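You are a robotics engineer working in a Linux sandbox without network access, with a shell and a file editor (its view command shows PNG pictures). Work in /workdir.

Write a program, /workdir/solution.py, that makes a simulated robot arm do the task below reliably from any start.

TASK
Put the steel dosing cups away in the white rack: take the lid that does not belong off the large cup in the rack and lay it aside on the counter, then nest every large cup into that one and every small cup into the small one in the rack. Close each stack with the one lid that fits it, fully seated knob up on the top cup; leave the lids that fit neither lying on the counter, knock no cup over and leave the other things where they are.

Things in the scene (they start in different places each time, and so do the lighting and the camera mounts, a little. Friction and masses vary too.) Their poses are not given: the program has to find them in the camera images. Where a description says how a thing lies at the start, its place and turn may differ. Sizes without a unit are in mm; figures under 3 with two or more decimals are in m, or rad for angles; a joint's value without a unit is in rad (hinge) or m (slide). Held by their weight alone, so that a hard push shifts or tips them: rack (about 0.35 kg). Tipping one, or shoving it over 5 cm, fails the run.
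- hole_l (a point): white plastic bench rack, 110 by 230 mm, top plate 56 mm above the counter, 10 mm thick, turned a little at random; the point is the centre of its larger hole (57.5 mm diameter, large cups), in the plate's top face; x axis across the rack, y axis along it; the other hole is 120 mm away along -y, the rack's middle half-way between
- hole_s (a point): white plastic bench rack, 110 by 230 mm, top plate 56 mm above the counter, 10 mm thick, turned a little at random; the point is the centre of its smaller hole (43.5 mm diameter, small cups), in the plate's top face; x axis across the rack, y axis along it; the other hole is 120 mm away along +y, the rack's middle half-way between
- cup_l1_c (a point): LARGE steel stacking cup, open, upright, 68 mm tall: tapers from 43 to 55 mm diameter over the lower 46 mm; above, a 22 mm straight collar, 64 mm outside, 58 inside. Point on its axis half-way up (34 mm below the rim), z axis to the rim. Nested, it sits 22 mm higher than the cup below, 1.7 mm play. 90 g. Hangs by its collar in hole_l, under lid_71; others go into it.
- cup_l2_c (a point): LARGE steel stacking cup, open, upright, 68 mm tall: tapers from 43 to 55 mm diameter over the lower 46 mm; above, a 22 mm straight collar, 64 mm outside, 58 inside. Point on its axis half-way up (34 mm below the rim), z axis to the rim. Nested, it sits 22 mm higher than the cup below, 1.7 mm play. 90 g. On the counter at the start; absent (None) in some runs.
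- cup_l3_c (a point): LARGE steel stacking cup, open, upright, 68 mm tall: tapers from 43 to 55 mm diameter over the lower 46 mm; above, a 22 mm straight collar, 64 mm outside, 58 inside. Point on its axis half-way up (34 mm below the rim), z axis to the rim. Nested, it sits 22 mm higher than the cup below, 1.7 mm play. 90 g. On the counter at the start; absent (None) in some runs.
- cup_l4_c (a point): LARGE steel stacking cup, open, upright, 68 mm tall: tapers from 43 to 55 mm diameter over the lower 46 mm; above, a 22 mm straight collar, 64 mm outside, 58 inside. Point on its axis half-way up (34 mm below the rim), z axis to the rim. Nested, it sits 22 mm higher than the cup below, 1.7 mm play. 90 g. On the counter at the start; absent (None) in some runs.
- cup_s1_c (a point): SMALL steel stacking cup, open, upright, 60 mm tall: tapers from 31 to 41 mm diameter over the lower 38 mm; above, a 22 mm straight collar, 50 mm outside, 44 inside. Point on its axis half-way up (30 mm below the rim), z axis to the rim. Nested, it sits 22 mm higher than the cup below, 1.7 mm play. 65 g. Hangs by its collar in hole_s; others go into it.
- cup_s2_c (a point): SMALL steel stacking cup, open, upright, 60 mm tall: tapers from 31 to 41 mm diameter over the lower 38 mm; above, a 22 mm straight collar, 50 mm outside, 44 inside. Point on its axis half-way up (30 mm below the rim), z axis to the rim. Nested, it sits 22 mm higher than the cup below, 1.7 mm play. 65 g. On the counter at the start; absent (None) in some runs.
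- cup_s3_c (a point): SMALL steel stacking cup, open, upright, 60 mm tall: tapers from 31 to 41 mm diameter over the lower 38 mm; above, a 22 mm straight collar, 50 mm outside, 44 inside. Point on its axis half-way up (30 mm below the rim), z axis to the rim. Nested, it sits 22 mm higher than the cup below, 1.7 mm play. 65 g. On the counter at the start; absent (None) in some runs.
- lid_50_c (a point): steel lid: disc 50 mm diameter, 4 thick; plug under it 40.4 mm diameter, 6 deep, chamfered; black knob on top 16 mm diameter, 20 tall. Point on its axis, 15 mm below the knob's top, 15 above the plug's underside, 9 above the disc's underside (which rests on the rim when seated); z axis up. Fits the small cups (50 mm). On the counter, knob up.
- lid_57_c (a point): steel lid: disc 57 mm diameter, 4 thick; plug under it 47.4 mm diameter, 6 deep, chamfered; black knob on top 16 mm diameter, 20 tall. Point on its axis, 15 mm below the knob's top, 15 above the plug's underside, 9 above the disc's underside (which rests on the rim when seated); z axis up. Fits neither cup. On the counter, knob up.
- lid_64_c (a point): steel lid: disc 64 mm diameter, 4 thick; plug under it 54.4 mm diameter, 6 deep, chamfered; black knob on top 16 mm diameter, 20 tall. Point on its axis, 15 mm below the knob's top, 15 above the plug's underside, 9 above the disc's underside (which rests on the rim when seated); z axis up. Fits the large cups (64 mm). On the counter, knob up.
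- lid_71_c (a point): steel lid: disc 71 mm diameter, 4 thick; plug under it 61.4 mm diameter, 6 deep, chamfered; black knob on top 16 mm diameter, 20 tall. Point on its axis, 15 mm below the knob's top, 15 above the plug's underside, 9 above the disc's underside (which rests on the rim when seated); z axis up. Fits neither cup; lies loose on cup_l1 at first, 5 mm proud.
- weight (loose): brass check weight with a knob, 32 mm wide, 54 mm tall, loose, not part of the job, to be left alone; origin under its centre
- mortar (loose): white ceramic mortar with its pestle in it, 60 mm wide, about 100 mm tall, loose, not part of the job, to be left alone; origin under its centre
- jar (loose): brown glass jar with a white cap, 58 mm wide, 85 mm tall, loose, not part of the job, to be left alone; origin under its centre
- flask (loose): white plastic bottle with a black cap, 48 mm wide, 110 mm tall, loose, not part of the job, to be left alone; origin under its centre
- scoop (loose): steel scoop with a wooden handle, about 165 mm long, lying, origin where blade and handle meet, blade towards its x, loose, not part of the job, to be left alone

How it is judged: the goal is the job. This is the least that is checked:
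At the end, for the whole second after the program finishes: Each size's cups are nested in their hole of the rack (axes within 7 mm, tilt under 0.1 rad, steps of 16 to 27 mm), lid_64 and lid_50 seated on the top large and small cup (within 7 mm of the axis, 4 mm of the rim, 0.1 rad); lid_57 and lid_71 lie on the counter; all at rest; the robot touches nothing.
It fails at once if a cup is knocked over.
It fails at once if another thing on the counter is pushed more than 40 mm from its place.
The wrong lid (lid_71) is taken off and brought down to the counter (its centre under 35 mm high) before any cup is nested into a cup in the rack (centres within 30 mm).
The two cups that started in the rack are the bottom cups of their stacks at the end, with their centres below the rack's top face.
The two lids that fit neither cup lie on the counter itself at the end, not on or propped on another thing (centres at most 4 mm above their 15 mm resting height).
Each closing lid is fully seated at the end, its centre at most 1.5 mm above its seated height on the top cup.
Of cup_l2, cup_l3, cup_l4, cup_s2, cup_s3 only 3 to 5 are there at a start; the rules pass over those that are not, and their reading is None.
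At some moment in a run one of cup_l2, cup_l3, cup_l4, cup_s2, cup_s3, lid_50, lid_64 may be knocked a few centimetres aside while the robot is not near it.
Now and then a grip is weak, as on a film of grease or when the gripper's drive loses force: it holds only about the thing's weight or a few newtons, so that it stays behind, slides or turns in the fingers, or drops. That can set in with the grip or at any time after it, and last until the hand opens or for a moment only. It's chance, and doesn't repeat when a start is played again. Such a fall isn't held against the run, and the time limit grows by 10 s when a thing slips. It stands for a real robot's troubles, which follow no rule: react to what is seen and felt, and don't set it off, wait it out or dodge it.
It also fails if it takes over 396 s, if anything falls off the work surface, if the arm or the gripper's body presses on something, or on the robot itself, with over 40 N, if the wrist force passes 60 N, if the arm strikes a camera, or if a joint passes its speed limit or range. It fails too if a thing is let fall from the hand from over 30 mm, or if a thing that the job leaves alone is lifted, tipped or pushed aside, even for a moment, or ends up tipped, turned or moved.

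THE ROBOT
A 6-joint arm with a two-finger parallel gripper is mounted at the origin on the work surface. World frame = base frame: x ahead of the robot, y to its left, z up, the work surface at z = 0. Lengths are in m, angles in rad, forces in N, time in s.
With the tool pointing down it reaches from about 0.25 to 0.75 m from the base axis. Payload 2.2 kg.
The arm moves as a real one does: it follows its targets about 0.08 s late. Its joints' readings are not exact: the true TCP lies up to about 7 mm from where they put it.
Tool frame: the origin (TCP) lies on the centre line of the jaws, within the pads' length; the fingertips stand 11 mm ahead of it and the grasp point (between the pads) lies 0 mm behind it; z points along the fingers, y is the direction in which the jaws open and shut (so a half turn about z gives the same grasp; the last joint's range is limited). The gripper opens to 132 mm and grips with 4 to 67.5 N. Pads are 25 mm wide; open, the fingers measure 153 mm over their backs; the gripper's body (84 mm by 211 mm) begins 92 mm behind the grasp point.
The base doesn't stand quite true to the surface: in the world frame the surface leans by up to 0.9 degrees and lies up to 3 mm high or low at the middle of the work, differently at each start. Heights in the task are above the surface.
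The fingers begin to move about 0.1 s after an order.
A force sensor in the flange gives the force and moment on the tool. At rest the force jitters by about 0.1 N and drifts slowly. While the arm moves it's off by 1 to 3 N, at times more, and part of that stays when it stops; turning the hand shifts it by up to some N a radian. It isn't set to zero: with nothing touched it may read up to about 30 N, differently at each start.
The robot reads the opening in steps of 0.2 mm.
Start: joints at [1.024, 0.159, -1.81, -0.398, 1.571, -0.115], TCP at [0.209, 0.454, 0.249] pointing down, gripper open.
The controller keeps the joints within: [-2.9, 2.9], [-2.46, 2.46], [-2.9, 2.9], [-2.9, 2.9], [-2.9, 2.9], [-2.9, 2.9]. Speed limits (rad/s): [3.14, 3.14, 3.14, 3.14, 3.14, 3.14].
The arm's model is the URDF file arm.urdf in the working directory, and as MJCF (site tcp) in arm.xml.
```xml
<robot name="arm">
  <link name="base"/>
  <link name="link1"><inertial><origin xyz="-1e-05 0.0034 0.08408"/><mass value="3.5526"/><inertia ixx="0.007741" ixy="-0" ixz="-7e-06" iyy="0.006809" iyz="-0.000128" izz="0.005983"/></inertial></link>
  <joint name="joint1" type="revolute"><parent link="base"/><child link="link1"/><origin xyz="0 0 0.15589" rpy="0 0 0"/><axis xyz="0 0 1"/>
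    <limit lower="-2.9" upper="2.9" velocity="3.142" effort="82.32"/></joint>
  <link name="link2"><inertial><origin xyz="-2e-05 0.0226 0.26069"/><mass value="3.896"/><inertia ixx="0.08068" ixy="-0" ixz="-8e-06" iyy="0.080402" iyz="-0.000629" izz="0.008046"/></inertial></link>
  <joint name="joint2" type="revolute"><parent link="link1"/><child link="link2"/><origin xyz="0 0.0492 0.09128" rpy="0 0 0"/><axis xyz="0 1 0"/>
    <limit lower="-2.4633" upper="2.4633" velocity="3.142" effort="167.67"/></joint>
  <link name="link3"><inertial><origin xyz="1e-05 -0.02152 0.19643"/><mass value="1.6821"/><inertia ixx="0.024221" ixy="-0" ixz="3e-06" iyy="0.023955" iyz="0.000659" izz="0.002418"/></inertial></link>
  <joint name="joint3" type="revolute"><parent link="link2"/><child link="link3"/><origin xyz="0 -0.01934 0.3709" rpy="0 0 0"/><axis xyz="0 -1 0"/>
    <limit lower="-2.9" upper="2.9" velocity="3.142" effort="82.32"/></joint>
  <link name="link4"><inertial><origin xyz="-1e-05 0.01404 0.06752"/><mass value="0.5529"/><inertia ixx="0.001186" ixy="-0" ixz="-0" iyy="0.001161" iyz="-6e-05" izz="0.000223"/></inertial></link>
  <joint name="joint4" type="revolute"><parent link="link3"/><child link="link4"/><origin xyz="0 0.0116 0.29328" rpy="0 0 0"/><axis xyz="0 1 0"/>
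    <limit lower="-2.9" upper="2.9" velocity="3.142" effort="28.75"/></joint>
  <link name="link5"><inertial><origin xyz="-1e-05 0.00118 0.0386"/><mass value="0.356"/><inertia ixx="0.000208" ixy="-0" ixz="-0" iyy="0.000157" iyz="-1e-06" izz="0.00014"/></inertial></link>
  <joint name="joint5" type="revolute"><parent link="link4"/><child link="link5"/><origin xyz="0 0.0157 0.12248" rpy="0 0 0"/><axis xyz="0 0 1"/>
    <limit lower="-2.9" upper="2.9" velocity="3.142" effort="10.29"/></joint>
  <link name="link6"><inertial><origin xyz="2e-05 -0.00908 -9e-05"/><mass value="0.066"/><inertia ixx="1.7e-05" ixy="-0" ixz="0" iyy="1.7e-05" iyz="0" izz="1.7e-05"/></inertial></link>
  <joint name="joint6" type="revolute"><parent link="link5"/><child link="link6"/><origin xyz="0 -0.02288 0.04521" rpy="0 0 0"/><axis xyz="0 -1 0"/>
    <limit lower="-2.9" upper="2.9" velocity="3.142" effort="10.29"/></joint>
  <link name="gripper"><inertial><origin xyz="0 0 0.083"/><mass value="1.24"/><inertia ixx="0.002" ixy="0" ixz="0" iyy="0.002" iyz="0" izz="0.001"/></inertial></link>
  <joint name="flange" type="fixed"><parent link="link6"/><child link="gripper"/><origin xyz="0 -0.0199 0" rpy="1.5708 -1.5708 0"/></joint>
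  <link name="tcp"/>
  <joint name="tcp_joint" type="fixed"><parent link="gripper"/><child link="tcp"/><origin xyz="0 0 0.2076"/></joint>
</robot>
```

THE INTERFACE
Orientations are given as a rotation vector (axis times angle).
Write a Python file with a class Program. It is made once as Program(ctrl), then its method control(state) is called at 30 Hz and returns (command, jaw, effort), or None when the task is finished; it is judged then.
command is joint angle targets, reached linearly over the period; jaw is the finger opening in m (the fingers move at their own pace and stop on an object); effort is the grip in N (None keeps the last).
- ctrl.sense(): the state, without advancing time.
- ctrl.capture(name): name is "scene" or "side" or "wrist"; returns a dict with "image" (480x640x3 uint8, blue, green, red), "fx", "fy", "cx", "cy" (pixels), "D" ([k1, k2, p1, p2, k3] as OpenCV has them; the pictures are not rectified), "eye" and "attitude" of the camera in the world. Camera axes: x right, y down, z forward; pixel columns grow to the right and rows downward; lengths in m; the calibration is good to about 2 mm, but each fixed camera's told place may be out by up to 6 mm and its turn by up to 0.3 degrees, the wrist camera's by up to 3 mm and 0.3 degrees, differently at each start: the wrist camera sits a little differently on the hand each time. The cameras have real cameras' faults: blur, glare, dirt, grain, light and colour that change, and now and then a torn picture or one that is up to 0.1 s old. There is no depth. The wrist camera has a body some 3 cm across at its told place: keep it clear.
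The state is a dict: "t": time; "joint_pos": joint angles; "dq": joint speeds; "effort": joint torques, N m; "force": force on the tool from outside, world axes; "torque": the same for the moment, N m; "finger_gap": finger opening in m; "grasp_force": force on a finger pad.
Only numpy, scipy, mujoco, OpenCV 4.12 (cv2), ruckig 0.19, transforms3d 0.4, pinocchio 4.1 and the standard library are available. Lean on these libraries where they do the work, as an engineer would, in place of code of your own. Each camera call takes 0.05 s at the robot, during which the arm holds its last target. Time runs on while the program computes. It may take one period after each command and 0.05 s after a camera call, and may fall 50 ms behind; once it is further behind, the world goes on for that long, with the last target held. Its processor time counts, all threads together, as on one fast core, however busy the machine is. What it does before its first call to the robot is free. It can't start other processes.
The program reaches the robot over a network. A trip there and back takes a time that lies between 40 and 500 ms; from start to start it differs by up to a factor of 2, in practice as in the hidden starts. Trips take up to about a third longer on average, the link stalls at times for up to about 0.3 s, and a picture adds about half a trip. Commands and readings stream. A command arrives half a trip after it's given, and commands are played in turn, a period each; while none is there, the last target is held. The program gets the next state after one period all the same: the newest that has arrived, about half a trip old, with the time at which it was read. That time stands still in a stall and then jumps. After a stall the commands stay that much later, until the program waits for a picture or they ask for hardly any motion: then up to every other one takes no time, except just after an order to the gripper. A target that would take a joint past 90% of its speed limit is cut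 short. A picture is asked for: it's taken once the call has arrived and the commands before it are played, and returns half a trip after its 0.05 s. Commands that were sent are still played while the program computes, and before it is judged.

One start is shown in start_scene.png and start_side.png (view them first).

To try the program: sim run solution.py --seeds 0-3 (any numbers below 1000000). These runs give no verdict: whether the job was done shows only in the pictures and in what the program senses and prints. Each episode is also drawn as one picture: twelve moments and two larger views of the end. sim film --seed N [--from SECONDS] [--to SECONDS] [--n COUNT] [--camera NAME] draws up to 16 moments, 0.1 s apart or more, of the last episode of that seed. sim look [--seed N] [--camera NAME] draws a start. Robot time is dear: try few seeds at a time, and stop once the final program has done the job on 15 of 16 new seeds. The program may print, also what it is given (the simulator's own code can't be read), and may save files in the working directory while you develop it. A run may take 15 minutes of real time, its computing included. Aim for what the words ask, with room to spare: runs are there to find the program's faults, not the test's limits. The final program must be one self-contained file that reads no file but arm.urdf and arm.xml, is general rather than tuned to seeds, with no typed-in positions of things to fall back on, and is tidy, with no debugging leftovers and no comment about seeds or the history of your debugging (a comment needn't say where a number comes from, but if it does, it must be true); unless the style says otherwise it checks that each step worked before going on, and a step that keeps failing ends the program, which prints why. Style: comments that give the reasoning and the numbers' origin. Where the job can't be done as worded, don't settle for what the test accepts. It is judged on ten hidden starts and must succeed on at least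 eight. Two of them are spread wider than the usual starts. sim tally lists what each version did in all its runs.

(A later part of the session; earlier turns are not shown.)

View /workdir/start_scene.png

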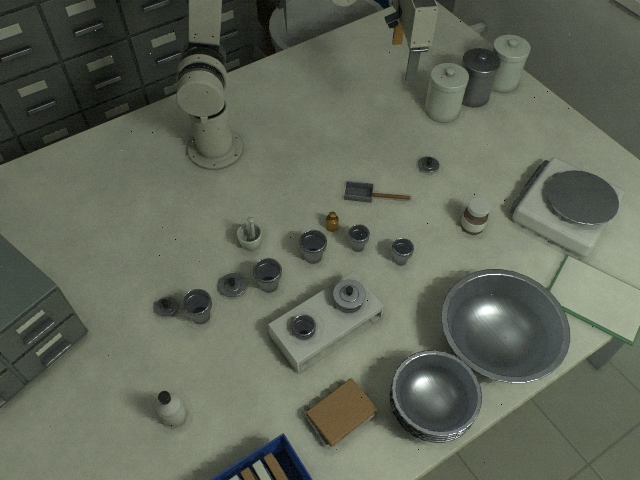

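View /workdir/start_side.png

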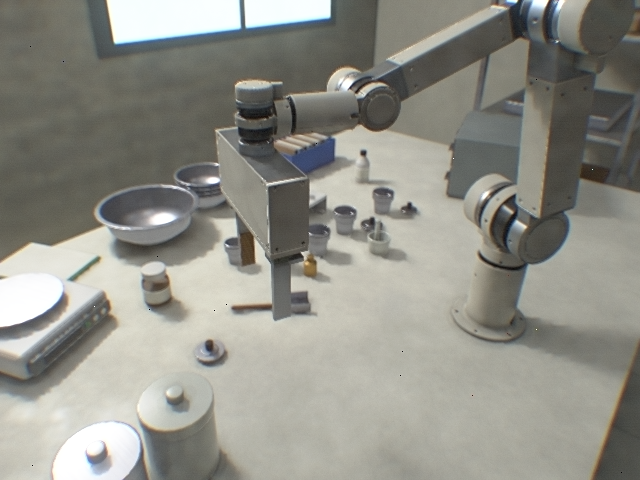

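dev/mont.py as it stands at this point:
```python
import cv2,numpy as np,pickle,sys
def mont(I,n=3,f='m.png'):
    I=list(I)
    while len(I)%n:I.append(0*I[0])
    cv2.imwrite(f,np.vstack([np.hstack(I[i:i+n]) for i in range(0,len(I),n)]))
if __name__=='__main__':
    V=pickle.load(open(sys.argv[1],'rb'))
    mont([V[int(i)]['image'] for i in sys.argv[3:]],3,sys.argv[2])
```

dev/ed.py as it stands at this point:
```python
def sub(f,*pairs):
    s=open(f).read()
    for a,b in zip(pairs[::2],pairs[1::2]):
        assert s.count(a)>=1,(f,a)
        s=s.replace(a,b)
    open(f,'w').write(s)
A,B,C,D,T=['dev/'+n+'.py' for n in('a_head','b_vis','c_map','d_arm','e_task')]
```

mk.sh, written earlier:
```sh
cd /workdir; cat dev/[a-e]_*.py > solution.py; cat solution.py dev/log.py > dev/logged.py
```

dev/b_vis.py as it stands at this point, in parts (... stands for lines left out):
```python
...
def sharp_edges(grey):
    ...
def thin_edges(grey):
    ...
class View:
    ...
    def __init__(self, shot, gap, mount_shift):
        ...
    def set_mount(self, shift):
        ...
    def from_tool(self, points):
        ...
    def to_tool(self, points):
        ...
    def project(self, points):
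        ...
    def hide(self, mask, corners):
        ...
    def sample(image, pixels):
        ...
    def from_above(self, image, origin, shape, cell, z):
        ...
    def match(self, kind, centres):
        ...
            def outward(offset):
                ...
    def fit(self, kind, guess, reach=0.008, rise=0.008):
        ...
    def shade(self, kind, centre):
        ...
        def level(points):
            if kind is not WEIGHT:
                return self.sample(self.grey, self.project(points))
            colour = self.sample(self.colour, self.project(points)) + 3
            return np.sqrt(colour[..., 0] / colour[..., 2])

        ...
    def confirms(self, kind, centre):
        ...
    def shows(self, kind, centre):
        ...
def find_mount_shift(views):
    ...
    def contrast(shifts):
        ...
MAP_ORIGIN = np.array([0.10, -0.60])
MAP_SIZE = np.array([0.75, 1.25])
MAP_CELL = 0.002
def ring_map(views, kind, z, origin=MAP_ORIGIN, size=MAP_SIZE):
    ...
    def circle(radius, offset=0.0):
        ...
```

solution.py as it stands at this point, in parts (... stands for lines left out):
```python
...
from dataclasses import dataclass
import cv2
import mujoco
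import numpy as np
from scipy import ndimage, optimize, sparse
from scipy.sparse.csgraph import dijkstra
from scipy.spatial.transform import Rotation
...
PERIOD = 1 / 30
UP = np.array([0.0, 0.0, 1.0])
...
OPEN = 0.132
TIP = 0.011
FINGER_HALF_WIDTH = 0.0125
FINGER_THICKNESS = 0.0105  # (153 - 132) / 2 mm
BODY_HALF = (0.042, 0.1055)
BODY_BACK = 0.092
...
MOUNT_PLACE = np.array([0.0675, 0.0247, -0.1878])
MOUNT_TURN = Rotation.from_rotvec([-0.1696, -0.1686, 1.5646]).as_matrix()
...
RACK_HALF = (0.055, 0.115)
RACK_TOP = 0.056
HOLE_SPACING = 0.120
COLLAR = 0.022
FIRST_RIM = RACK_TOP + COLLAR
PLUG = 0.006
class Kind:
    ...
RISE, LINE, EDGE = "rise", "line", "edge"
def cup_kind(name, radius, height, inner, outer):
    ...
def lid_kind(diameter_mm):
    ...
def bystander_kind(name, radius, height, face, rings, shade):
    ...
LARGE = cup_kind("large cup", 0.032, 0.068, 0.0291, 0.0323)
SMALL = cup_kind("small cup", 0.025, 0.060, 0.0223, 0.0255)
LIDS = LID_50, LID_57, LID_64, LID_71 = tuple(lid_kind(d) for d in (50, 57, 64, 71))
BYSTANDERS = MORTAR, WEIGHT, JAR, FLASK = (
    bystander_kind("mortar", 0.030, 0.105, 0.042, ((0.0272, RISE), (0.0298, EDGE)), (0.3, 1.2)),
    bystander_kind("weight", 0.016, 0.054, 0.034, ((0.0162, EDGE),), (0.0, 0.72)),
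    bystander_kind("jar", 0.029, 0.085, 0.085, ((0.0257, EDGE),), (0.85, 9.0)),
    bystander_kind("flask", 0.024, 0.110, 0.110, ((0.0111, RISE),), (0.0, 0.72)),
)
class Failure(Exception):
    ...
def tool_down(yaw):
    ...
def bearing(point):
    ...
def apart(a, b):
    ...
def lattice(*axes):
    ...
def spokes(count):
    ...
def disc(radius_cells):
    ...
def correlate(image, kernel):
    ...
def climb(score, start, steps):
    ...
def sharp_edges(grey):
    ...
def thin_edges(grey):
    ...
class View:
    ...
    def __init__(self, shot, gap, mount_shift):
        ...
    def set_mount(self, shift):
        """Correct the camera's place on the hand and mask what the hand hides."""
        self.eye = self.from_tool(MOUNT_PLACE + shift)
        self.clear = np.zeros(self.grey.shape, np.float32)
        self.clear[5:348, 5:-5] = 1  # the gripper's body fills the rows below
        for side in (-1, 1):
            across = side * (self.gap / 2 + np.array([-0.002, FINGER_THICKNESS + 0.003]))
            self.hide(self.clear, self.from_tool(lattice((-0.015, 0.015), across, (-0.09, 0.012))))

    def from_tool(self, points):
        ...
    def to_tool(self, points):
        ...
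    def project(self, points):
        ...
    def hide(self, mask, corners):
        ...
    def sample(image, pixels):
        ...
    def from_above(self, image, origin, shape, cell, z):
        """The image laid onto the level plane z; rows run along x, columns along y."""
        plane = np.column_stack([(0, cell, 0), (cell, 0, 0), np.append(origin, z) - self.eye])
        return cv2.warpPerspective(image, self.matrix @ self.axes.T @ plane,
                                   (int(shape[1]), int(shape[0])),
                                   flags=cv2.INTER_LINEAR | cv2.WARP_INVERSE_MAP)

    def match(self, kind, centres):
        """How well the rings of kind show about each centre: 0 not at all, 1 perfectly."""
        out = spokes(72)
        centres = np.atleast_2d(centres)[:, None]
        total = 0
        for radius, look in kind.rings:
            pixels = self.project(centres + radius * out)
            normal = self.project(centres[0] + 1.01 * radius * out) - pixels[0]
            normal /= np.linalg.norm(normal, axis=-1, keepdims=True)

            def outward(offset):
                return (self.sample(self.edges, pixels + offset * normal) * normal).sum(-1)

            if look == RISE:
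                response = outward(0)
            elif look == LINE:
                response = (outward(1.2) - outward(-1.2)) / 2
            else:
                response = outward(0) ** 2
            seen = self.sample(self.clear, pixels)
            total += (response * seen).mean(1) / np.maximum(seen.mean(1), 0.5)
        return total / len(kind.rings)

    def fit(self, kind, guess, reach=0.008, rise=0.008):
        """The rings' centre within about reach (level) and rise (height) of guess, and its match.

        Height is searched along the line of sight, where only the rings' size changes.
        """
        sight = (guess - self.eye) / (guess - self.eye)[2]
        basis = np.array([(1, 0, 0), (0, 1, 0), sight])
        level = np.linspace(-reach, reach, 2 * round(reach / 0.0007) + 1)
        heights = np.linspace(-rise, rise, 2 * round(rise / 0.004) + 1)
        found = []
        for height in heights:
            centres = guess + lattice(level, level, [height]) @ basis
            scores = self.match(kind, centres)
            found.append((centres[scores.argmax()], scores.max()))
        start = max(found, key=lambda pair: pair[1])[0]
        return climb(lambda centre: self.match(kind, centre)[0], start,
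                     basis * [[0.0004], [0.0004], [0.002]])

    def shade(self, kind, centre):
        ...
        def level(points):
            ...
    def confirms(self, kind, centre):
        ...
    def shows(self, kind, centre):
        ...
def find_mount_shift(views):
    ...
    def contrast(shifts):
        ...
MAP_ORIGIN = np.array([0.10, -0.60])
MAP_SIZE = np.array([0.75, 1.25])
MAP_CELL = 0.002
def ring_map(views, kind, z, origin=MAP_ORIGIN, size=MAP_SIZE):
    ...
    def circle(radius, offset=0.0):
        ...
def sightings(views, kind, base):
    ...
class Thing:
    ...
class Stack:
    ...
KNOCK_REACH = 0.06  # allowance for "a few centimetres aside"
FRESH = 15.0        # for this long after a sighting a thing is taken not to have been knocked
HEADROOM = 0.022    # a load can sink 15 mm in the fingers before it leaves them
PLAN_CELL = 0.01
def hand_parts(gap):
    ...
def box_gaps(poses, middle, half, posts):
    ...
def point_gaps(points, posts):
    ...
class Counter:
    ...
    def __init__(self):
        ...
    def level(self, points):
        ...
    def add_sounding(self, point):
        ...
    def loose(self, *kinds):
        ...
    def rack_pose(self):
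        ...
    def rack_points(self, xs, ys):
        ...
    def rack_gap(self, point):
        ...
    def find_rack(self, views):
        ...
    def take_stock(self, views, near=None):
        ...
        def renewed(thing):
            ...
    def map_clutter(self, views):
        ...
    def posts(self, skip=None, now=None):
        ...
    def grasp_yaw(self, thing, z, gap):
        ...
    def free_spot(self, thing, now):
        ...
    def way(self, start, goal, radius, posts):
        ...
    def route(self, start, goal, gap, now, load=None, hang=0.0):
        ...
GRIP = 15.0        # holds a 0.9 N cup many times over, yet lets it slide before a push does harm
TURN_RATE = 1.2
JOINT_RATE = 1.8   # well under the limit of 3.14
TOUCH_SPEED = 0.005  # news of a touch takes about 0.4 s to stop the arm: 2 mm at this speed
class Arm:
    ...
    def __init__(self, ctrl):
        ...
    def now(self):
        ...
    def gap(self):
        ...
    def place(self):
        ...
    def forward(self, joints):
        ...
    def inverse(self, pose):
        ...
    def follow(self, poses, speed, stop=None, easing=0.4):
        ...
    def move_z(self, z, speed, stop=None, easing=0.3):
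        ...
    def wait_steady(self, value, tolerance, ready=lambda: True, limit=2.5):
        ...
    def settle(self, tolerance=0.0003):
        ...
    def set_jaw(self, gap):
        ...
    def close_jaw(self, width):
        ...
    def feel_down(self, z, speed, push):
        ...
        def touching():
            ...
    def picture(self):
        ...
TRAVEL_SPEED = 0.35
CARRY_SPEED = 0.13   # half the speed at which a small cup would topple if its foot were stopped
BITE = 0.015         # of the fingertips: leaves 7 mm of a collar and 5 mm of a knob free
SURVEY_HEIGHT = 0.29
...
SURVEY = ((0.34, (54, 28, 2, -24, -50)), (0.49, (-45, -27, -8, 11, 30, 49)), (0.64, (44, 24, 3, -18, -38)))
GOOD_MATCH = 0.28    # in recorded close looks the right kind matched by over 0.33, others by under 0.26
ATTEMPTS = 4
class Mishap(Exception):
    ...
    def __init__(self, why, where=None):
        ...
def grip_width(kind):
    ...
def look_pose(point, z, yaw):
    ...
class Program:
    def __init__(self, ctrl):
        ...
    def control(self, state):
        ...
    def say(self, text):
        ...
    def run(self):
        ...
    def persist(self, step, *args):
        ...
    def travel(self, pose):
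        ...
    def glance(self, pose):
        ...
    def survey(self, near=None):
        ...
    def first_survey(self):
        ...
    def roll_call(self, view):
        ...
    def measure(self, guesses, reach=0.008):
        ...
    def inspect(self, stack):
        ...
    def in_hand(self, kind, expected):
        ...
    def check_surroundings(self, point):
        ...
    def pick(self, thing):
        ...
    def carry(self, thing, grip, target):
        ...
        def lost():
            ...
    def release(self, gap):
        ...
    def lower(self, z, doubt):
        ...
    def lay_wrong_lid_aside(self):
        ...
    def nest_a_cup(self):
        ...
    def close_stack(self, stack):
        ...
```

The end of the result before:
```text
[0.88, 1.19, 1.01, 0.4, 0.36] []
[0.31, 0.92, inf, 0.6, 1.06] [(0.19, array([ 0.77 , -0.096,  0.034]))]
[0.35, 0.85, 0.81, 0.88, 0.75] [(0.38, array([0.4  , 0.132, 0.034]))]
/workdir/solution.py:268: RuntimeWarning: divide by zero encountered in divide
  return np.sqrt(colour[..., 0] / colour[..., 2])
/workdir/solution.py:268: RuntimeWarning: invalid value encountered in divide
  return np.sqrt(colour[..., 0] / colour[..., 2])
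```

```bash
cd /workdir; sed -i 's/self.project(points)) + 3$/self.project(points)) + 3.0/' dev/b_vis.py; sh dev/mk.sh; time sim run dev/logged.py --seeds 1; cat runs/*.txt
```

```text
seed 1: stopped at 199.88 s: the program stopped with an error, or used up its computing time (199.88 s, 16.75 s of it while the program computed)
  peaks (forces smoothed over 0.04 s; joint_speed as a share of its limit): {'wrist_N': 17.27, 'joint_speed': 0.42}
  printed:
    Traceback (most recent call last):
      File "/workdir/dev/logged.py", line 1132, in control
        pickle.dump((LOG['pics'][s.np:],LOG['rows'][s.nr:],LOG.pop('maps',[])),s.f);s.f.flush();s.np=len(LOG['pics']);s.nr=len(LOG['rows'])
        ~~~~~~~~~~~^^^^^^^^^^^^^^^^^^^^^^^^^^^^^^^^^^^^^^^^^^^^^^^^^^^^^^^^^^^^^^^^
    OSError: [Errno 27] File too large
    log 15892
     27.2 s: found flask, jar, large cup, large cup, large cup, lid_50, lid_57, lid_64, mortar, small cup, small cup, weight
     64.6 s: the wrong lid lies on the counter
     93.4 s: 2 large cups are stacked
    121.3 s: 3 large cups are stacked
    124.0 s: a small cup is no longer where it was
    158.7 s: 4 large cups are stacked
    185.8 s: 2 small cups are stacked
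seed 1 drawn, picture: /workdir/pics/film_9_1.png
1 run
  27.2  stock [('flask', 679, -412), ('large cup', 538, -286), ('small cup', 528, 390), ('large cup', 416, -356), ('lid_64', 518, -25), ('large cup', 540, 266), ('weight', 394, 150), ('small cup', 310, -286), ('lid_57', 646, 302), ('lid_50', 450, 102), ('mortar', 396, -155), ('jar', 652, 416)] mount [1.3 1.3 1.7]
  27.2 SAY found flask, jar, large cup, large cup, large cup, lid_50, lid_57, lid_64, mortar, small cup, small cup, weight plane [0. 0. 0.]
  40.8  grasp lid_71 [678. -50.  87.] turn 0 room 25
  42.0    fit #17 lid_71 d [ 0.9 -0.5 -2.7] tool [ 68.4  24.7 205.7] m 0.47
  42.4    fit #18 lid_71 d [ 0.8 -0.5 -2. ] tool [ 68.3  25.5 205. ] m 0.47
  42.4    unconfirmed #18 large cup [540. 266.  68.] shown 0.62 shade 0.15
  47.4    down to 100.6 v 25 touch None Fmax [1.  0.7 0.6]
  49.2    fit #19 lid_71 d [-0.5 -0.2 -3.5] tool [-0.5  0.2 19.5] m 0.33
  50.9    fit #20 lid_71 d [-0.2  0.1 -0.2] tool [-0.7  0.2 19.7] m 0.33
  56.0    fit #21 lid_71 d [-0.1  0.1  0.4] tool [-0.5  0.1 19.1] m 0.36
  57.2    down to 37.0 v 40 touch None Fmax [0.5 0.5 1.1]
  60.4    down to 15.0 v 5 touch 26.4 Fmax [1.4 0.7 9. ]
  64.2    fit #22 lid_71 d [ 2.5  0.1 -1.7] tool [69.9 24.1 66.8] m 0.50
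  64.6    fit #23 lid_71 d [ 2.5  0.1 -1.8] tool [69.9 24.6 66.9] m 0.51
  64.6 SAY the wrong lid lies on the counter plane [-1.2  0.7  0.4]
  67.2    fit #24 large cup d [-1.1 -0.1 -2.4] tool [66.4 25.2 77.4] m 0.52
  67.2    fit #24 large cup d [-0.8 -0.3  4. ] tool [66.8 25.3 49. ] m 0.35
  67.2    fit #24 lid_64 d [-1.9  0.5 -8.5] tool [65.6 24.7 79.5] m 0.21
  67.2    fit #24 lid_71 d [-4.3  0.9 -9.4] tool [63.2 24.4 74.4] m 0.16
  67.9    fit #25 large cup d [-1.1 -0.1 -2.2] tool [66.4 25.2 77.2] m 0.51
  67.9    fit #25 large cup d [-0.8 -0.2  3.9] tool [66.7 25.3 49.1] m 0.33
  67.9    fit #25 lid_64 d [-1.9  0.3 -9. ] tool [65.6 24.8 80. ] m 0.22
  67.9    fit #25 lid_71 d [-8.1  2.  -7.5] tool [59.2 23.6 72.5] m 0.15
  70.0    unconfirmed #26 lid_64 [518. -26.  10.] shown 0.62 shade 0.32
  70.0  grasp large cup [ 538. -286.   68.] turn 0 room 25
  71.1    fit #27 large cup d [ 0.  -1.2 -3.8] tool [ 68.1  25.2 225.8] m 0.37
  71.6    fit #28 large cup d [ 0.  -1.3 -2.5] tool [ 68.2  25.3 224.4] m 0.34
  76.8    down to 61.0 v 25 touch None Fmax [0.8 0.7 0.8]
  78.6    fit #29 large cup d [ 0.6 -0.4  0.7] tool [ 0.7  0.1 -4.7] m 0.29
  80.4    fit #30 large cup d [-0.   0.2 -0.6] tool [ 0.6 -0.1 -4.1] m 0.29
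  85.0    fit #31 large cup d [ 5.1 -2.1  5.7] tool [  5.9   1.8 -10.3] m 0.30
  87.7    down to 94.1 v 40 touch None Fmax [0.8 0.9 1.1]
  89.0    down to 82.1 v 5 touch 93.4 Fmax [1.2 0.6 4.6]
  92.8    fit #32 large cup d [ 1.6 -0.  -0.6] tool [68.8 24.5 76.5] m 0.47
  92.8    fit #32 large cup d [  2.3   1.4 -13.1] tool [69.5 23.  67. ] m 0.26
  92.8    fit #32 lid_64 d [-0.7  0.6  3.4] tool [66.5 24.1 68.5] m 0.18
  93.4    fit #33 large cup d [ 1.5  0.  -0.3] tool [68.8 24.4 76.2] m 0.47
  93.4    fit #33 large cup d [  2.3   1.3 -13.2] tool [69.5 23.1 67.1] m 0.25
  93.4    fit #33 lid_64 d [ 0.8  0.2 -8.5] tool [68.  24.3 80.4] m 0.23
  93.4    unconfirmed #33 lid_64 [518. -26.  10.] shown 0.62 shade 0.43
  93.4 SAY 2 large cups are stacked plane [-1.5 -3.8  4.7]
  95.7  grasp large cup [ 416. -356.   68.] turn 0 room 25
  96.9    fit #35 large cup d [-1.3  0.   1.5] tool [ 66.5  25.5 220.5] m 0.35
  97.4    fit #36 large cup d [-1.4  0.   2.7] tool [ 66.4  25.6 219.3] m 0.23
  97.8    fit #37 large cup d [-1.2 -0.  -1.3] tool [ 66.6  25.5 223.3] m 0.43
 103.2    down to 63.0 v 25 touch None Fmax [0.7 0.9 0.6]
 105.0    fit #38 large cup d [ 0.6 -0.6  0.3] tool [ 0.8  0.1 -4.3] m 0.32
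 106.5    fit #39 large cup d [-0.   0.1 -0.4] tool [ 0.7  0.  -3.9] m 0.32
 112.2    fit #40 large cup d [0.1 0.1 1. ] tool [ 0.9  0.  -5.3] m 0.30
 114.7    down to 121.6 v 40 touch None Fmax [0.8 0.9 1.4]
 117.4    down to 109.6 v 5 touch 113.8 Fmax [1.4 1.1 6.2]
 120.8    fit #41 large cup d [ 1.4 -0.1 -0.3] tool [68.7 24.2 76.3] m 0.54
 120.8    fit #41 large cup d [ 1.4 -0.4  4. ] tool [68.7 24.4 50. ] m 0.22
 120.8    fit #41 lid_64 d [ 0.7  0.1 -7.8] tool [68.  24.  79.9] m 0.23
 121.3    fit #42 large cup d [ 1.4 -0.1 -0. ] tool [68.7 25.1 76. ] m 0.52
 121.3    fit #42 large cup d [ 1.4 -0.3  3.9] tool [68.8 25.3 50. ] m 0.21
 121.3    fit #42 lid_64 d [ 0.7  0.2 -7.7] tool [68.  24.8 79.7] m 0.24
 121.3 SAY 3 large cups are stacked plane [-1.6 -6.  -0.3]
 123.6    unconfirmed #43 small cup [528. 390.  60.] shown 1.00 shade 0.75
 124.0    unconfirmed #44 small cup [528. 390.  60.] shown 1.00 shade 0.74
 124.0 SAY a small cup is no longer where it was plane [-1.6 -6.  -0.3]
 130.5  stock [('flask', 679, -412), ('lid_64', 518, -25), ('large cup', 540, 266), ('weight', 394, 150), ('small cup', 310, -286), ('lid_57', 646, 302), ('lid_50', 450, 102), ('mortar', 396, -155), ('jar', 652, 416), ('lid_71', 410, -49), ('small cup', 490, 446)] mount [1.3 1.3 1.7]
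 134.0  grasp large cup [540. 266.  68.] turn 0 room 25
 135.2    fit #50 large cup d [ 1.2 -0.  -4.1] tool [ 68.4  25.  226.6] m 0.38
 135.6    fit #51 large cup d [ 1.2 -0.  -4. ] tool [ 68.5  25.  226.5] m 0.39
 141.0    down to 60.6 v 25 touch None Fmax [0.7 1.1 1. ]
 142.8    fit #52 large cup d [1.4 0.7 3.4] tool [ 1.6 -0.  -7.4] m 0.31
 144.4    fit #53 large cup d [-0.  -0.  -0.1] tool [ 1.6 -0.  -7.3] m 0.31
 149.6    fit #54 large cup d [ 4.1 -1.9  3.3] tool [  5.8   1.5 -10.7] m 0.32
 152.2    down to 140.0 v 40 touch None Fmax [0.9 1.1 1.2]
 154.2    down to 128.0 v 5 touch 135.2 Fmax [1.4 1.  4.4]
 158.0    fit #55 large cup d [ 1.2  0.5 -1.3] tool [68.4 24.2 77.4] m 0.53
 158.0    fit #55 large cup d [1.2 0.2 3. ] tool [68.5 24.4 51.1] m 0.24
 158.0    fit #55 lid_64 d [ 1.9  0.1 -6.7] tool [69.2 24.4 78.7] m 0.20
 158.7    fit #56 large cup d [ 1.2  0.4 -1.4] tool [68.6 24.2 76.3] m 0.55
 158.7    fit #56 large cup d [1.2 0.2 3.1] tool [68.6 24.5 49.9] m 0.22
 158.7    fit #56 lid_64 d [ 0.5  0.9 -8.1] tool [67.9 23.8 79.1] m 0.25
 158.7 SAY 4 large cups are stacked plane [-2.4 -5.1 -3.5]
 160.8    fit #57 small cup d [-1.1 -0.  -2.6] tool [67.1 24.6 88.6] m 0.55
 160.8    fit #57 small cup d [ 0.8  0.8 -7. ] tool [68.7 23.3 71. ] m 0.23
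 160.8    fit #57 lid_50 d [ 1.  -3.1  3.9] tool [69.8 27.1 78. ] m 0.21
 161.3    fit #58 small cup d [-1.1  0.  -2.7] tool [67.1 24.5 88.7] m 0.52
 161.3    fit #58 small cup d [ 0.8  1.1 -7. ] tool [68.6 23.1 71. ] m 0.24
 161.3    fit #58 lid_50 d [ 0.6 -3.7  2.8] tool [69.6 27.8 79.2] m 0.21
 163.7  grasp small cup [ 310. -286.   60.] turn 0 room 25
 164.9    fit #60 small cup d [0.5 1.6 0.6] tool [ 66.6  23.2 229.7] m 0.30
 165.3    fit #61 small cup d [0.5 1.6 0.1] tool [ 66.6  23.2 230.1] m 0.31
 170.6    down to 55.9 v 25 touch None Fmax [0.9 0.8 0.6]
 172.4    fit #62 small cup d [ 1.  -3.5 12.2] tool [  3.1   1.9 -16.2] m 0.27
 173.8    fit #63 small cup d [-0.1  0.1 -0.6] tool [  3.    1.9 -15.7] m 0.27
 179.2    fit #64 small cup d [ 5.5 -2.8  9.6] tool [  9.1   3.3 -25.8] m 0.33
 181.5    down to 89.8 v 40 touch 92.1 Fmax [1.7 1.4 8.5]
 185.3    fit #65 small cup d [ 1.5  0.  -1.4] tool [68.7 24.4 77.2] m 0.60
 185.3    fit #65 small cup d [ 0.3 -1.5 -9. ] tool [68.  26.1 62.8] m 0.22
 185.3    fit #65 lid_50 d [  1.8   0.8 -13.1] tool [68.8 23.5 84.9] m 0.28
 185.8    fit #66 small cup d [ 1.5  0.  -1.6] tool [68.7 24.3 77.4] m 0.57
 185.8    fit #66 small cup d [ 2.8  1.3 -8.7] tool [69.8 22.8 62.5] m 0.23
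 185.8    fit #66 lid_50 d [ 3.4 -2.9  3.8] tool [71.4 26.7 68. ] m 0.21
 185.8 SAY 2 small cups are stacked plane [-2.2 -7.  -3.1]
 188.8  grasp small cup [490. 446.  60.] turn 0 room 25
 189.9    fit #68 small cup d [ 1.2  0.5 -2.4] tool [ 68.7  26.  232.4] m 0.35
 190.4    fit #69 small cup d [ 1.1  0.5 -3.9] tool [ 68.6  24.8 233.9] m 0.38
 195.7    down to 52.7 v 25 touch None Fmax [0.7 0.9 1.2]
 197.7    fit #70 small cup d [1.8 1.3 5.6] tool [ 2.2  0.3 -9.6] m 0.31

real	6m10.070s
user	0m0.027s
sys	0m0.011s
```

```bash
cd /workdir; wc -l solution.py; cat > dev/rd.py <<'E'
from mont import *
import glob
sys.path.insert(0,'.');from solution import *
np.set_printoptions(precision=1,suppress=True,linewidth=170)
def load(id):
    P,R,M=[],[],[]
    for fn in sorted(glob.glob(f'runs/{id}*.pkl')):
        f=open(fn,'rb')
        while 1:
            try:a,b,c=pickle.load(f)
            except Exception:break
            P+=a;R+=b;M+=c
    return P,np.array(R),M
def view(p): return View(p,p['gap'],p['ms'])
def show(p,n):
    im=p['image'];im=np.clip(170*np.sqrt(im/np.median(im[:340])),0,255).astype('uint8')[:400].copy()
    cv2.putText(im,'#%d %.1f'%(n,p['t']),(4,18),0,.6,(0,0,255),2);return im
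if __name__=='__main__':
    P,R,M=load(sys.argv[1]);mont([show(P[int(n)],int(n)) for n in sys.argv[2:]])
E
python3 dev/rd.py 15892 19 21 29 31 32 52 54 62 64; PYTHONPATH=dev python3 - <<'E'
from rd import *
P,R,M=load('15892')
for a,b in((58.8,62),(116,118.5)):
    r=R[(R[:,0]>a)&(R[:,0]<b)][::3];print(np.c_[r[:,0],r[:,1:4]*1e3,r[:,5:9]*1e3,r[:,9:13]])
E
```

View /workdir/m.png

```text
1088 solution.py
Traceback (most recent call last):
  File "<stdin>", line 1, in <module>
  File "/workdir/dev/rd.py", line 1, in <module>
    from mont import *
  File "/workdir/dev/mont.py", line 1, in <module>
    import cv2,numpy as np,pickle,sys
ModuleNotFoundError: No module named 'cv2'
```

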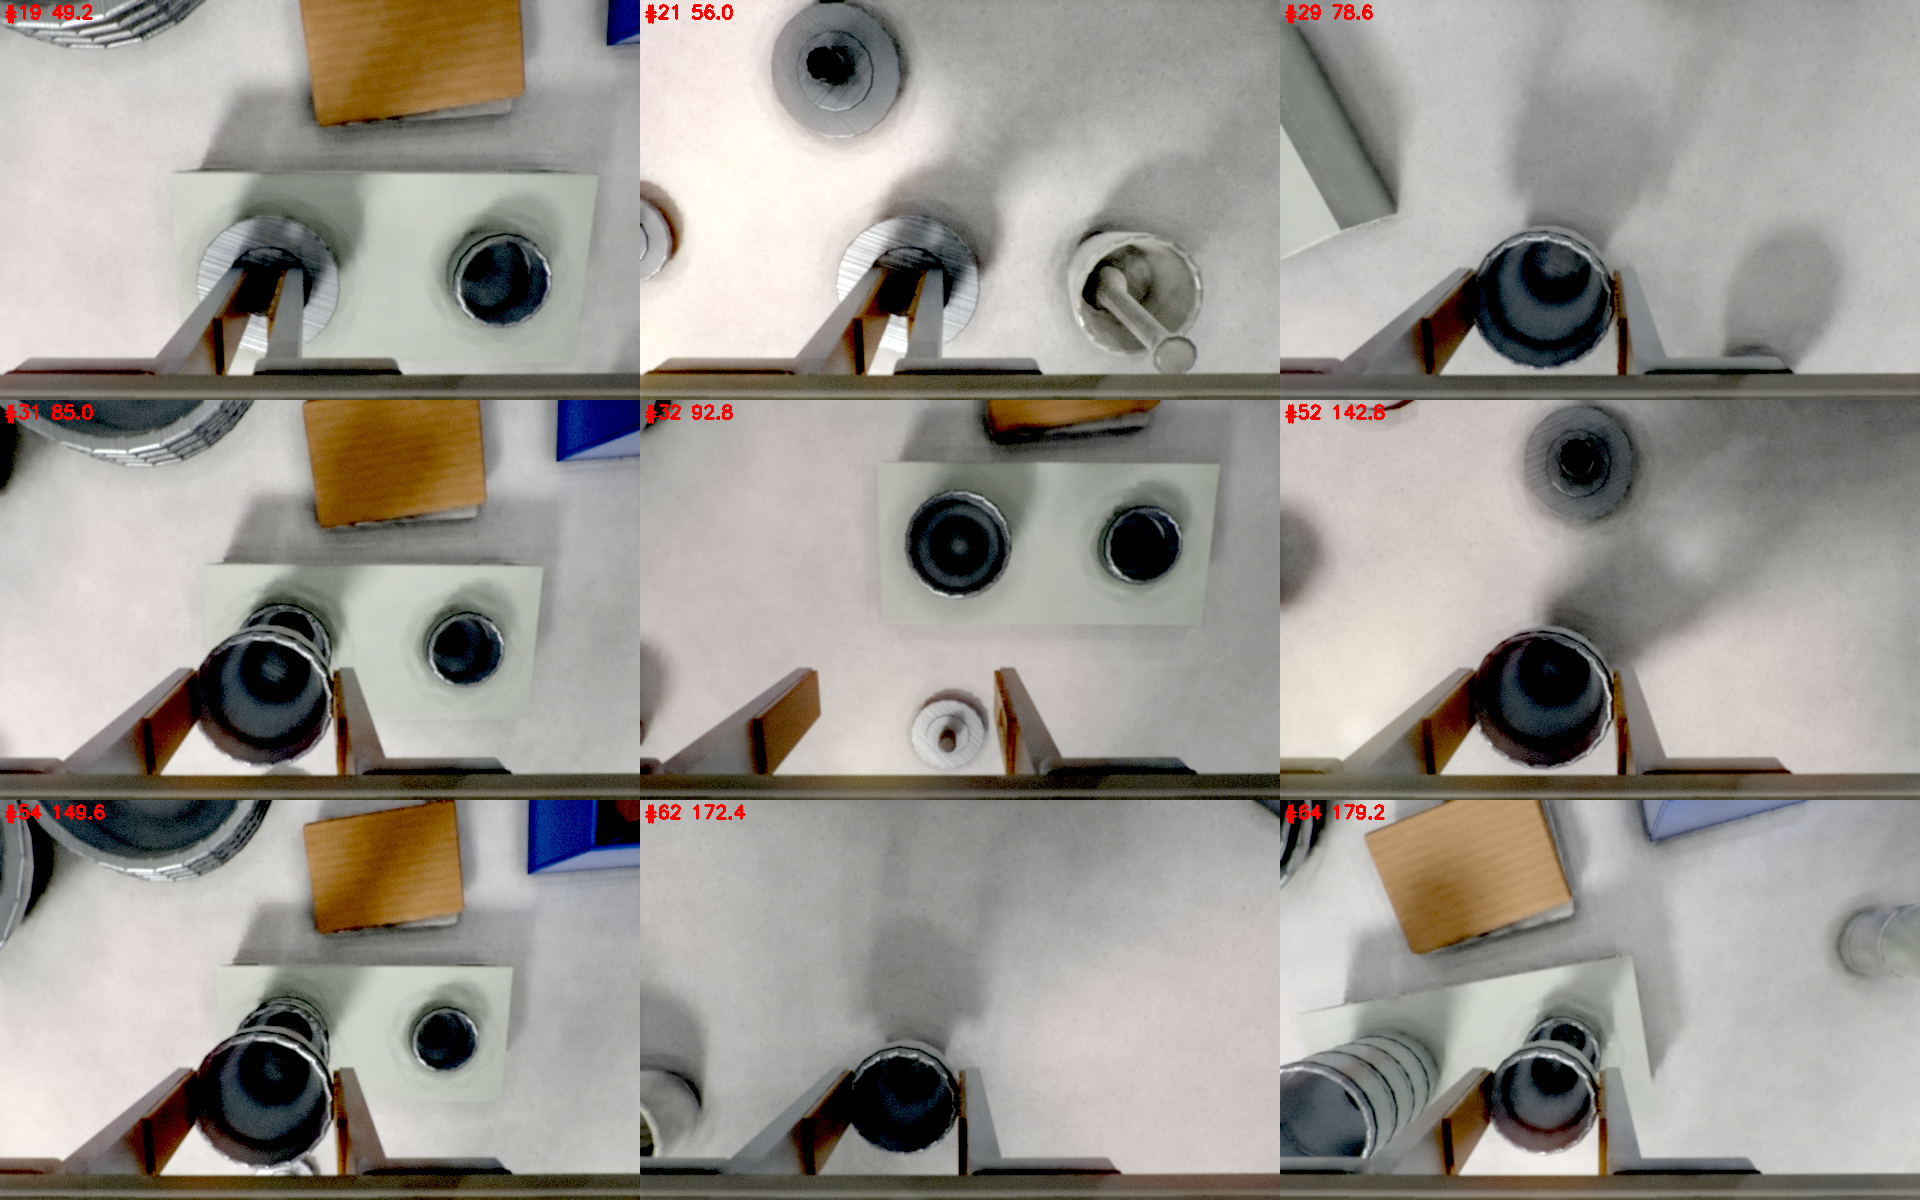

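```bash
cd /workdir; cat > dev/x.py <<'E'
from ed import *
sub(B,"""        self.clear[5:348, 5:-5] = 1  # the gripper's body fills the rows below
        for side in (-1, 1):
            across = side * (self.gap / 2 + np.array([-0.002, FINGER_THICKNESS + 0.003]))
            self.hide(self.clear, self.from_tool(lattice((-0.015, 0.015), across, (-0.09, 0.012))))
""","""        # In the pictures the gripper's body hides all behind x = 16 mm at its underside, and
        # the slide that carries each finger a little more.
        horizon = self.project(self.from_tool(np.array([0.017, 0, -BODY_BACK])))[1]
        self.clear[5:int(horizon), 5:-5] = 1
        for side in (-1, 1):
            for front, outward, ends in ((0.014, FINGER_THICKNESS + 0.002, (-BODY_BACK, TIP + 0.001)),
                                         (0.023, 0.045, [-BODY_BACK])):
                across = side * (self.gap / 2 + np.array([-0.001, outward]))
                self.hide(self.clear, self.from_tool(lattice((-front, front), across, ends)))
""","def match(self, kind, centres):","def match(self, rings, centres):","How well the rings of kind show","How well the rings show","for radius, look in kind.rings:","for radius, look in rings:","len(kind.rings)","len(rings)","self.match(kind,","self.match(kind.rings,")
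E
python3 dev/x.py; sh dev/mk.sh; cat > dev/x.py <<'E'
from rd import *
P,R,M=load('15892')
for k,z0,ns in((LID_71,.016,(19,20,21)),(LARGE,-.004,(29,30,31)),(LARGE,-.004,(38,39,40)),(LARGE,-.004,(52,53,54)),(SMALL,-.004,(62,63,64))):
  for n in ns:
    v=view(P[n]);rg=k.rings[:1] if k.family=='cup' else k.rings
    G=lattice(np.arange(-.006,.006,.0001),[0],[z0]);s=v.match(rg,v.from_tool(G));g=G[s.argmax()]
    if n==ns[0]:x=g[0]
    H=lattice([x],[0],z0+np.arange(-.005,.016,.00025));t=v.match(rg,v.from_tool(H))
    F=lattice(np.arange(-.005,.005,.0002),np.arange(-.001,.0011,.0002),z0+np.arange(-.008,.008,.0005));u=v.match(rg,v.from_tool(F))
    print(n,k.name,g*1e3,'%.2f'%s.max(),H[t.argmax()]*1e3,'%.2f'%t.max(),F[u.argmax()]*1e3,'%.2f'%u.max())
for a,b in((58.8,64.5),(116,118.5)):
    r=R[(R[:,0]>a)&(R[:,0]<b)][::4];print(np.c_[r[:,0],r[:,1:4]*1e3,r[:,5:9]*1e3,r[:,9:13]])
E
python3 dev/x.py
```

```text
19 lid_71 [ 0.3  0.  16. ] 0.32 [ 0.3  0.  16.3] 0.32 [-1.4 -0.8 23.5] 0.38
20 lid_71 [ 0.4  0.  16. ] 0.32 [ 0.3  0.  16.3] 0.32 [-1.4 -0.6 23.5] 0.37
21 lid_71 [ 0.3  0.  16. ] 0.31 [ 0.3  0.  16. ] 0.31 [-0.4  0.2 19. ] 0.38
29 large cup [ 4.5  0.  -4. ] 0.22 [ 4.5  0.  -3.5] 0.22 [ 0.8  0.  -9. ] 0.53
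30 large cup [ 4.6  0.  -4. ] 0.19 [ 4.5  0.  -2. ] 0.21 [ 0.6  0.  -8.5] 0.52
31 large cup [-0.1  0.  -4. ] 0.51 [ 4.5  0.  -3.5] 0.21 [ 0.4 -0.2 -5.5] 0.62
38 large cup [-0.3  0.  -4. ] 0.20 [-0.3  0.  -6. ] 0.37 [ 1.   0.  -9.5] 0.51
39 large cup [-0.2  0.  -4. ] 0.17 [-0.3  0.  -6.2] 0.32 [ 1.   0.  -9.5] 0.52
40 large cup [-0.6  0.  -4. ] 0.41 [-0.3  0.  -5.2] 0.49 [ 0.4 -0.2 -6.5] 0.57
52 large cup [-0.9  0.  -4. ] 0.32 [-0.9  0.  -4.2] 0.32 [ 1.4 -0.2 -8.5] 0.42
53 large cup [-0.9  0.  -4. ] 0.31 [-0.9  0.  -4.2] 0.31 [ 1.6 -0.2 -9. ] 0.43
54 large cup [-0.6  0.  -4. ] 0.38 [-0.9  0.  -4.2] 0.37 [ 0.4 -0.2 -7. ] 0.56
62 small cup [-0.8  0.  -4. ] 0.30 [-0.8  0.  -5. ] 0.34 [ 0.6  0.  -8.5] 0.50
63 small cup [-0.8  0.  -4. ] 0.27 [-0.8  0.  -5. ] 0.32 [ 0.6  0.  -8.5] 0.49
64 small cup [-0.8  0.  -4. ] 0.41 [-0.8  0.  -4.2] 0.42 [-0.4 -0.6 -5. ] 0.56
[[ 58.8 410.  -50.   31.  410.  -49.9  32.8  15.5  -1.8 -10.2  -5.3  15. ]
 [ 58.9 410.  -50.   30.3 410.  -49.9  32.2  15.5  -1.9 -10.1  -5.1  15. ]
 [ 59.  410.  -50.   29.7 410.  -49.9  31.8  15.5  -2.1 -10.5  -5.1  15. ]
 [ 59.1 410.  -50.   29.  410.  -49.9  31.2  15.5  -2.1 -10.1  -5.   15. ]
 [ 59.4 410.  -50.   28.3 410.  -49.9  30.2  15.5  -2.2 -10.3  -5.   15. ]
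 [ 59.5 410.  -50.   27.7 410.  -49.9  29.8  15.5  -2.1 -10.4  -4.7  15. ]
 [ 59.6 410.  -50.   27.  410.1 -49.9  29.5  15.5  -1.8 -10.3  -4.8  15. ]
 [ 59.7 410.  -50.   26.3 410.  -49.9  28.6  15.5  -2.1 -10.   -5.   15. ]
 [ 59.9 410.  -50.   25.7 410.  -49.9  27.9  15.5  -1.8 -10.   -5.2  15. ]
 [ 60.  410.  -50.   25.  410.  -49.9  27.2  15.5  -2.3 -10.2  -5.2  15. ]
 [ 60.1 410.  -50.   24.3 410.1 -49.9  26.7  15.5  -2.4 -10.4  -4.4  15. ]
 [ 60.3 410.  -50.   25.4 410.6 -50.1  26.4  15.5  -3.8 -10.3   1.4  15. ]
 [ 60.4 410.  -50.   26.4 411.3 -50.3  26.3  15.5  -4.6  -9.8   5.9  15. ]
 [ 60.6 410.  -50.   26.4 412.  -50.5  26.3  15.5  -5.7 -10.   10.7  15. ]
 [ 60.7 410.  -50.   26.4 412.4 -50.5  26.3  15.5  -5.5  -9.6  12.3  15. ]
 [ 60.8 410.  -50.   26.4 412.3 -50.5  26.3  15.5  -0.2 -11.1   6.7  15. ]
 [ 60.9 410.  -50.   26.4 412.3 -50.5  26.3  15.5  -0.  -10.9   7.4  15. ]
 [ 61.1 410.  -50.   26.4 412.3 -50.5  26.3  15.5  -0.1 -10.8   7.   15. ]
 [ 61.2 410.  -50.   26.4 412.2 -50.5  26.3  15.9  -0.1 -10.5   1.    2.2]
 [ 61.4 410.  -50.   26.4 409.7 -49.8  24.5  34.6  -2.2 -10.8  -5.    0. ]
 [ 61.5 410.  -50.   26.4 409.5 -49.8  24.8  35.9  -2.2 -10.6  -4.6   0. ]
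 [ 61.6 410.  -50.   26.8 409.8 -49.9  25.7  35.9  -2.2 -10.7  -4.3   0. ]
 [ 61.8 410.  -50.   34.8 409.9 -49.9  26.1  35.9  -2.2 -10.6  -4.5   0. ]
 [ 61.9 410.  -50.   50.4 409.9 -49.9  26.3  35.9  -2.  -10.5  -4.3   0. ]
 [ 62.  410.  -50.   65.3 409.5 -49.8  27.1  35.9  -1.7 -10.8  -4.9   0. ]
 [ 62.1 410.  -50.   71.2 407.7 -49.3  30.6  35.9  -1.1 -11.   -6.    0. ]
 [ 62.3 409.7 -49.9  71.4 405.5 -48.7  45.   35.9  -3.2 -10.6  -5.    0. ]
 [ 62.4 402.3 -46.1  71.9 406.7 -49.   63.7  35.9  -2.  -10.3  -5.4   0. ]
 [ 62.6 378.7 -34.   73.4 408.  -49.4  70.8  35.9  -2.1 -10.6  -4.1   0. ]
 [ 62.7 354.5 -21.6  74.9 408.2 -49.4  71.   35.9  -2.1 -10.5  -5.    0. ]
 [ 62.8 346.4 -17.5  75.4 401.  -45.6  72.1  35.9  -0.8 -10.9  -6.    0. ]
 [ 62.9 346.  -17.3  75.4 379.1 -34.6  72.9  35.9  -1.7 -10.8  -3.8   0. ]
 [ 63.1 346.  -17.3  75.4 352.2 -21.   74.3  35.9  -2.6 -10.5  -4.5   0. ]
 [ 63.2 346.  -17.3  75.4 346.5 -17.7  75.3  35.9  -1.9 -10.   -4.7   0. ]
 [ 63.3 346.  -17.3  75.4 346.9 -17.6  75.8  35.9  -1.6 -10.5  -4.8   0. ]
 [ 63.5 346.  -17.3  75.4 346.7 -17.6  75.7  35.9  -2.1 -10.7  -4.9   0. ]
 [ 63.6 346.  -17.3  75.4 346.2 -17.5  75.5  35.9  -1.8 -10.7  -4.8   0. ]
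 [ 63.8 346.  -17.3  75.4 346.1 -17.4  75.5  35.9  -1.6 -10.6  -4.7   0. ]]
[[116.  678.4 -50.1 117.1 678.4 -50.4 119.1  64.8  -1.9 -10.3  -5.   15. ]
 [116.2 678.4 -50.1 116.4 678.4 -50.3 118.3  64.8  -2.1 -10.3  -5.2  15. ]
 [116.3 678.4 -50.1 115.7 678.4 -50.4 117.5  64.8  -1.9 -10.3  -4.8  15. ]
 [116.4 678.4 -50.1 115.1 678.4 -50.4 116.9  64.8  -1.9 -10.3  -4.9  15. ]
 [116.6 678.4 -50.1 114.4 678.4 -50.4 116.2  64.8  -1.9 -10.5  -5.1  15. ]
 [116.7 678.4 -50.1 113.7 678.4 -50.3 115.8  64.8  -2.1 -10.3  -5.3  15. ]
 [116.8 678.4 -50.1 113.1 678.4 -50.4 115.1  64.8  -1.9 -10.2  -4.9  15. ]
 [117.  678.4 -50.1 112.4 678.4 -50.3 114.2  64.8  -2.2 -10.1  -5.1  15. ]
 [117.1 678.4 -50.1 111.7 678.6 -50.4 113.9  64.8  -2.8  -9.5  -2.7  15. ]
 [117.2 678.4 -50.1 111.6 678.9 -50.4 113.8  64.8  -3.3  -9.4  -1.   15. ]
 [117.4 678.4 -50.1 113.8 679.3 -50.5 113.8  64.8  -3.5  -9.2   1.6  15. ]
 [117.5 678.4 -50.1 113.8 679.6 -50.5 113.7  64.8  -4.1  -9.6   2.6  15. ]
 [117.6 678.4 -50.1 113.8 679.9 -50.6 113.7  64.8  -3.9  -9.3   3.8  15. ]
 [117.8 678.4 -50.1 113.8 679.9 -50.6 113.7  64.8  -4.2  -9.1   3.9  15. ]
 [117.9 678.4 -50.1 113.8 679.9 -50.6 113.7  64.8  -4.   -9.3   3.9  15. ]
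 [118.  678.4 -50.1 113.8 679.5 -50.5 113.3  74.5  -2.1  -9.4  -3.    0. ]
 [118.1 678.4 -50.1 113.8 678.8 -50.4 112.7  83.   -2.3  -9.8  -4.6   0. ]
 [118.3 678.4 -50.1 113.8 678.2 -50.3 112.4  83.9  -1.9 -10.4  -4.2   0. ]
 [118.4 678.4 -50.1 115.1 678.  -50.3 112.3  83.9  -2.1 -10.5  -4.6   0. ]]
```

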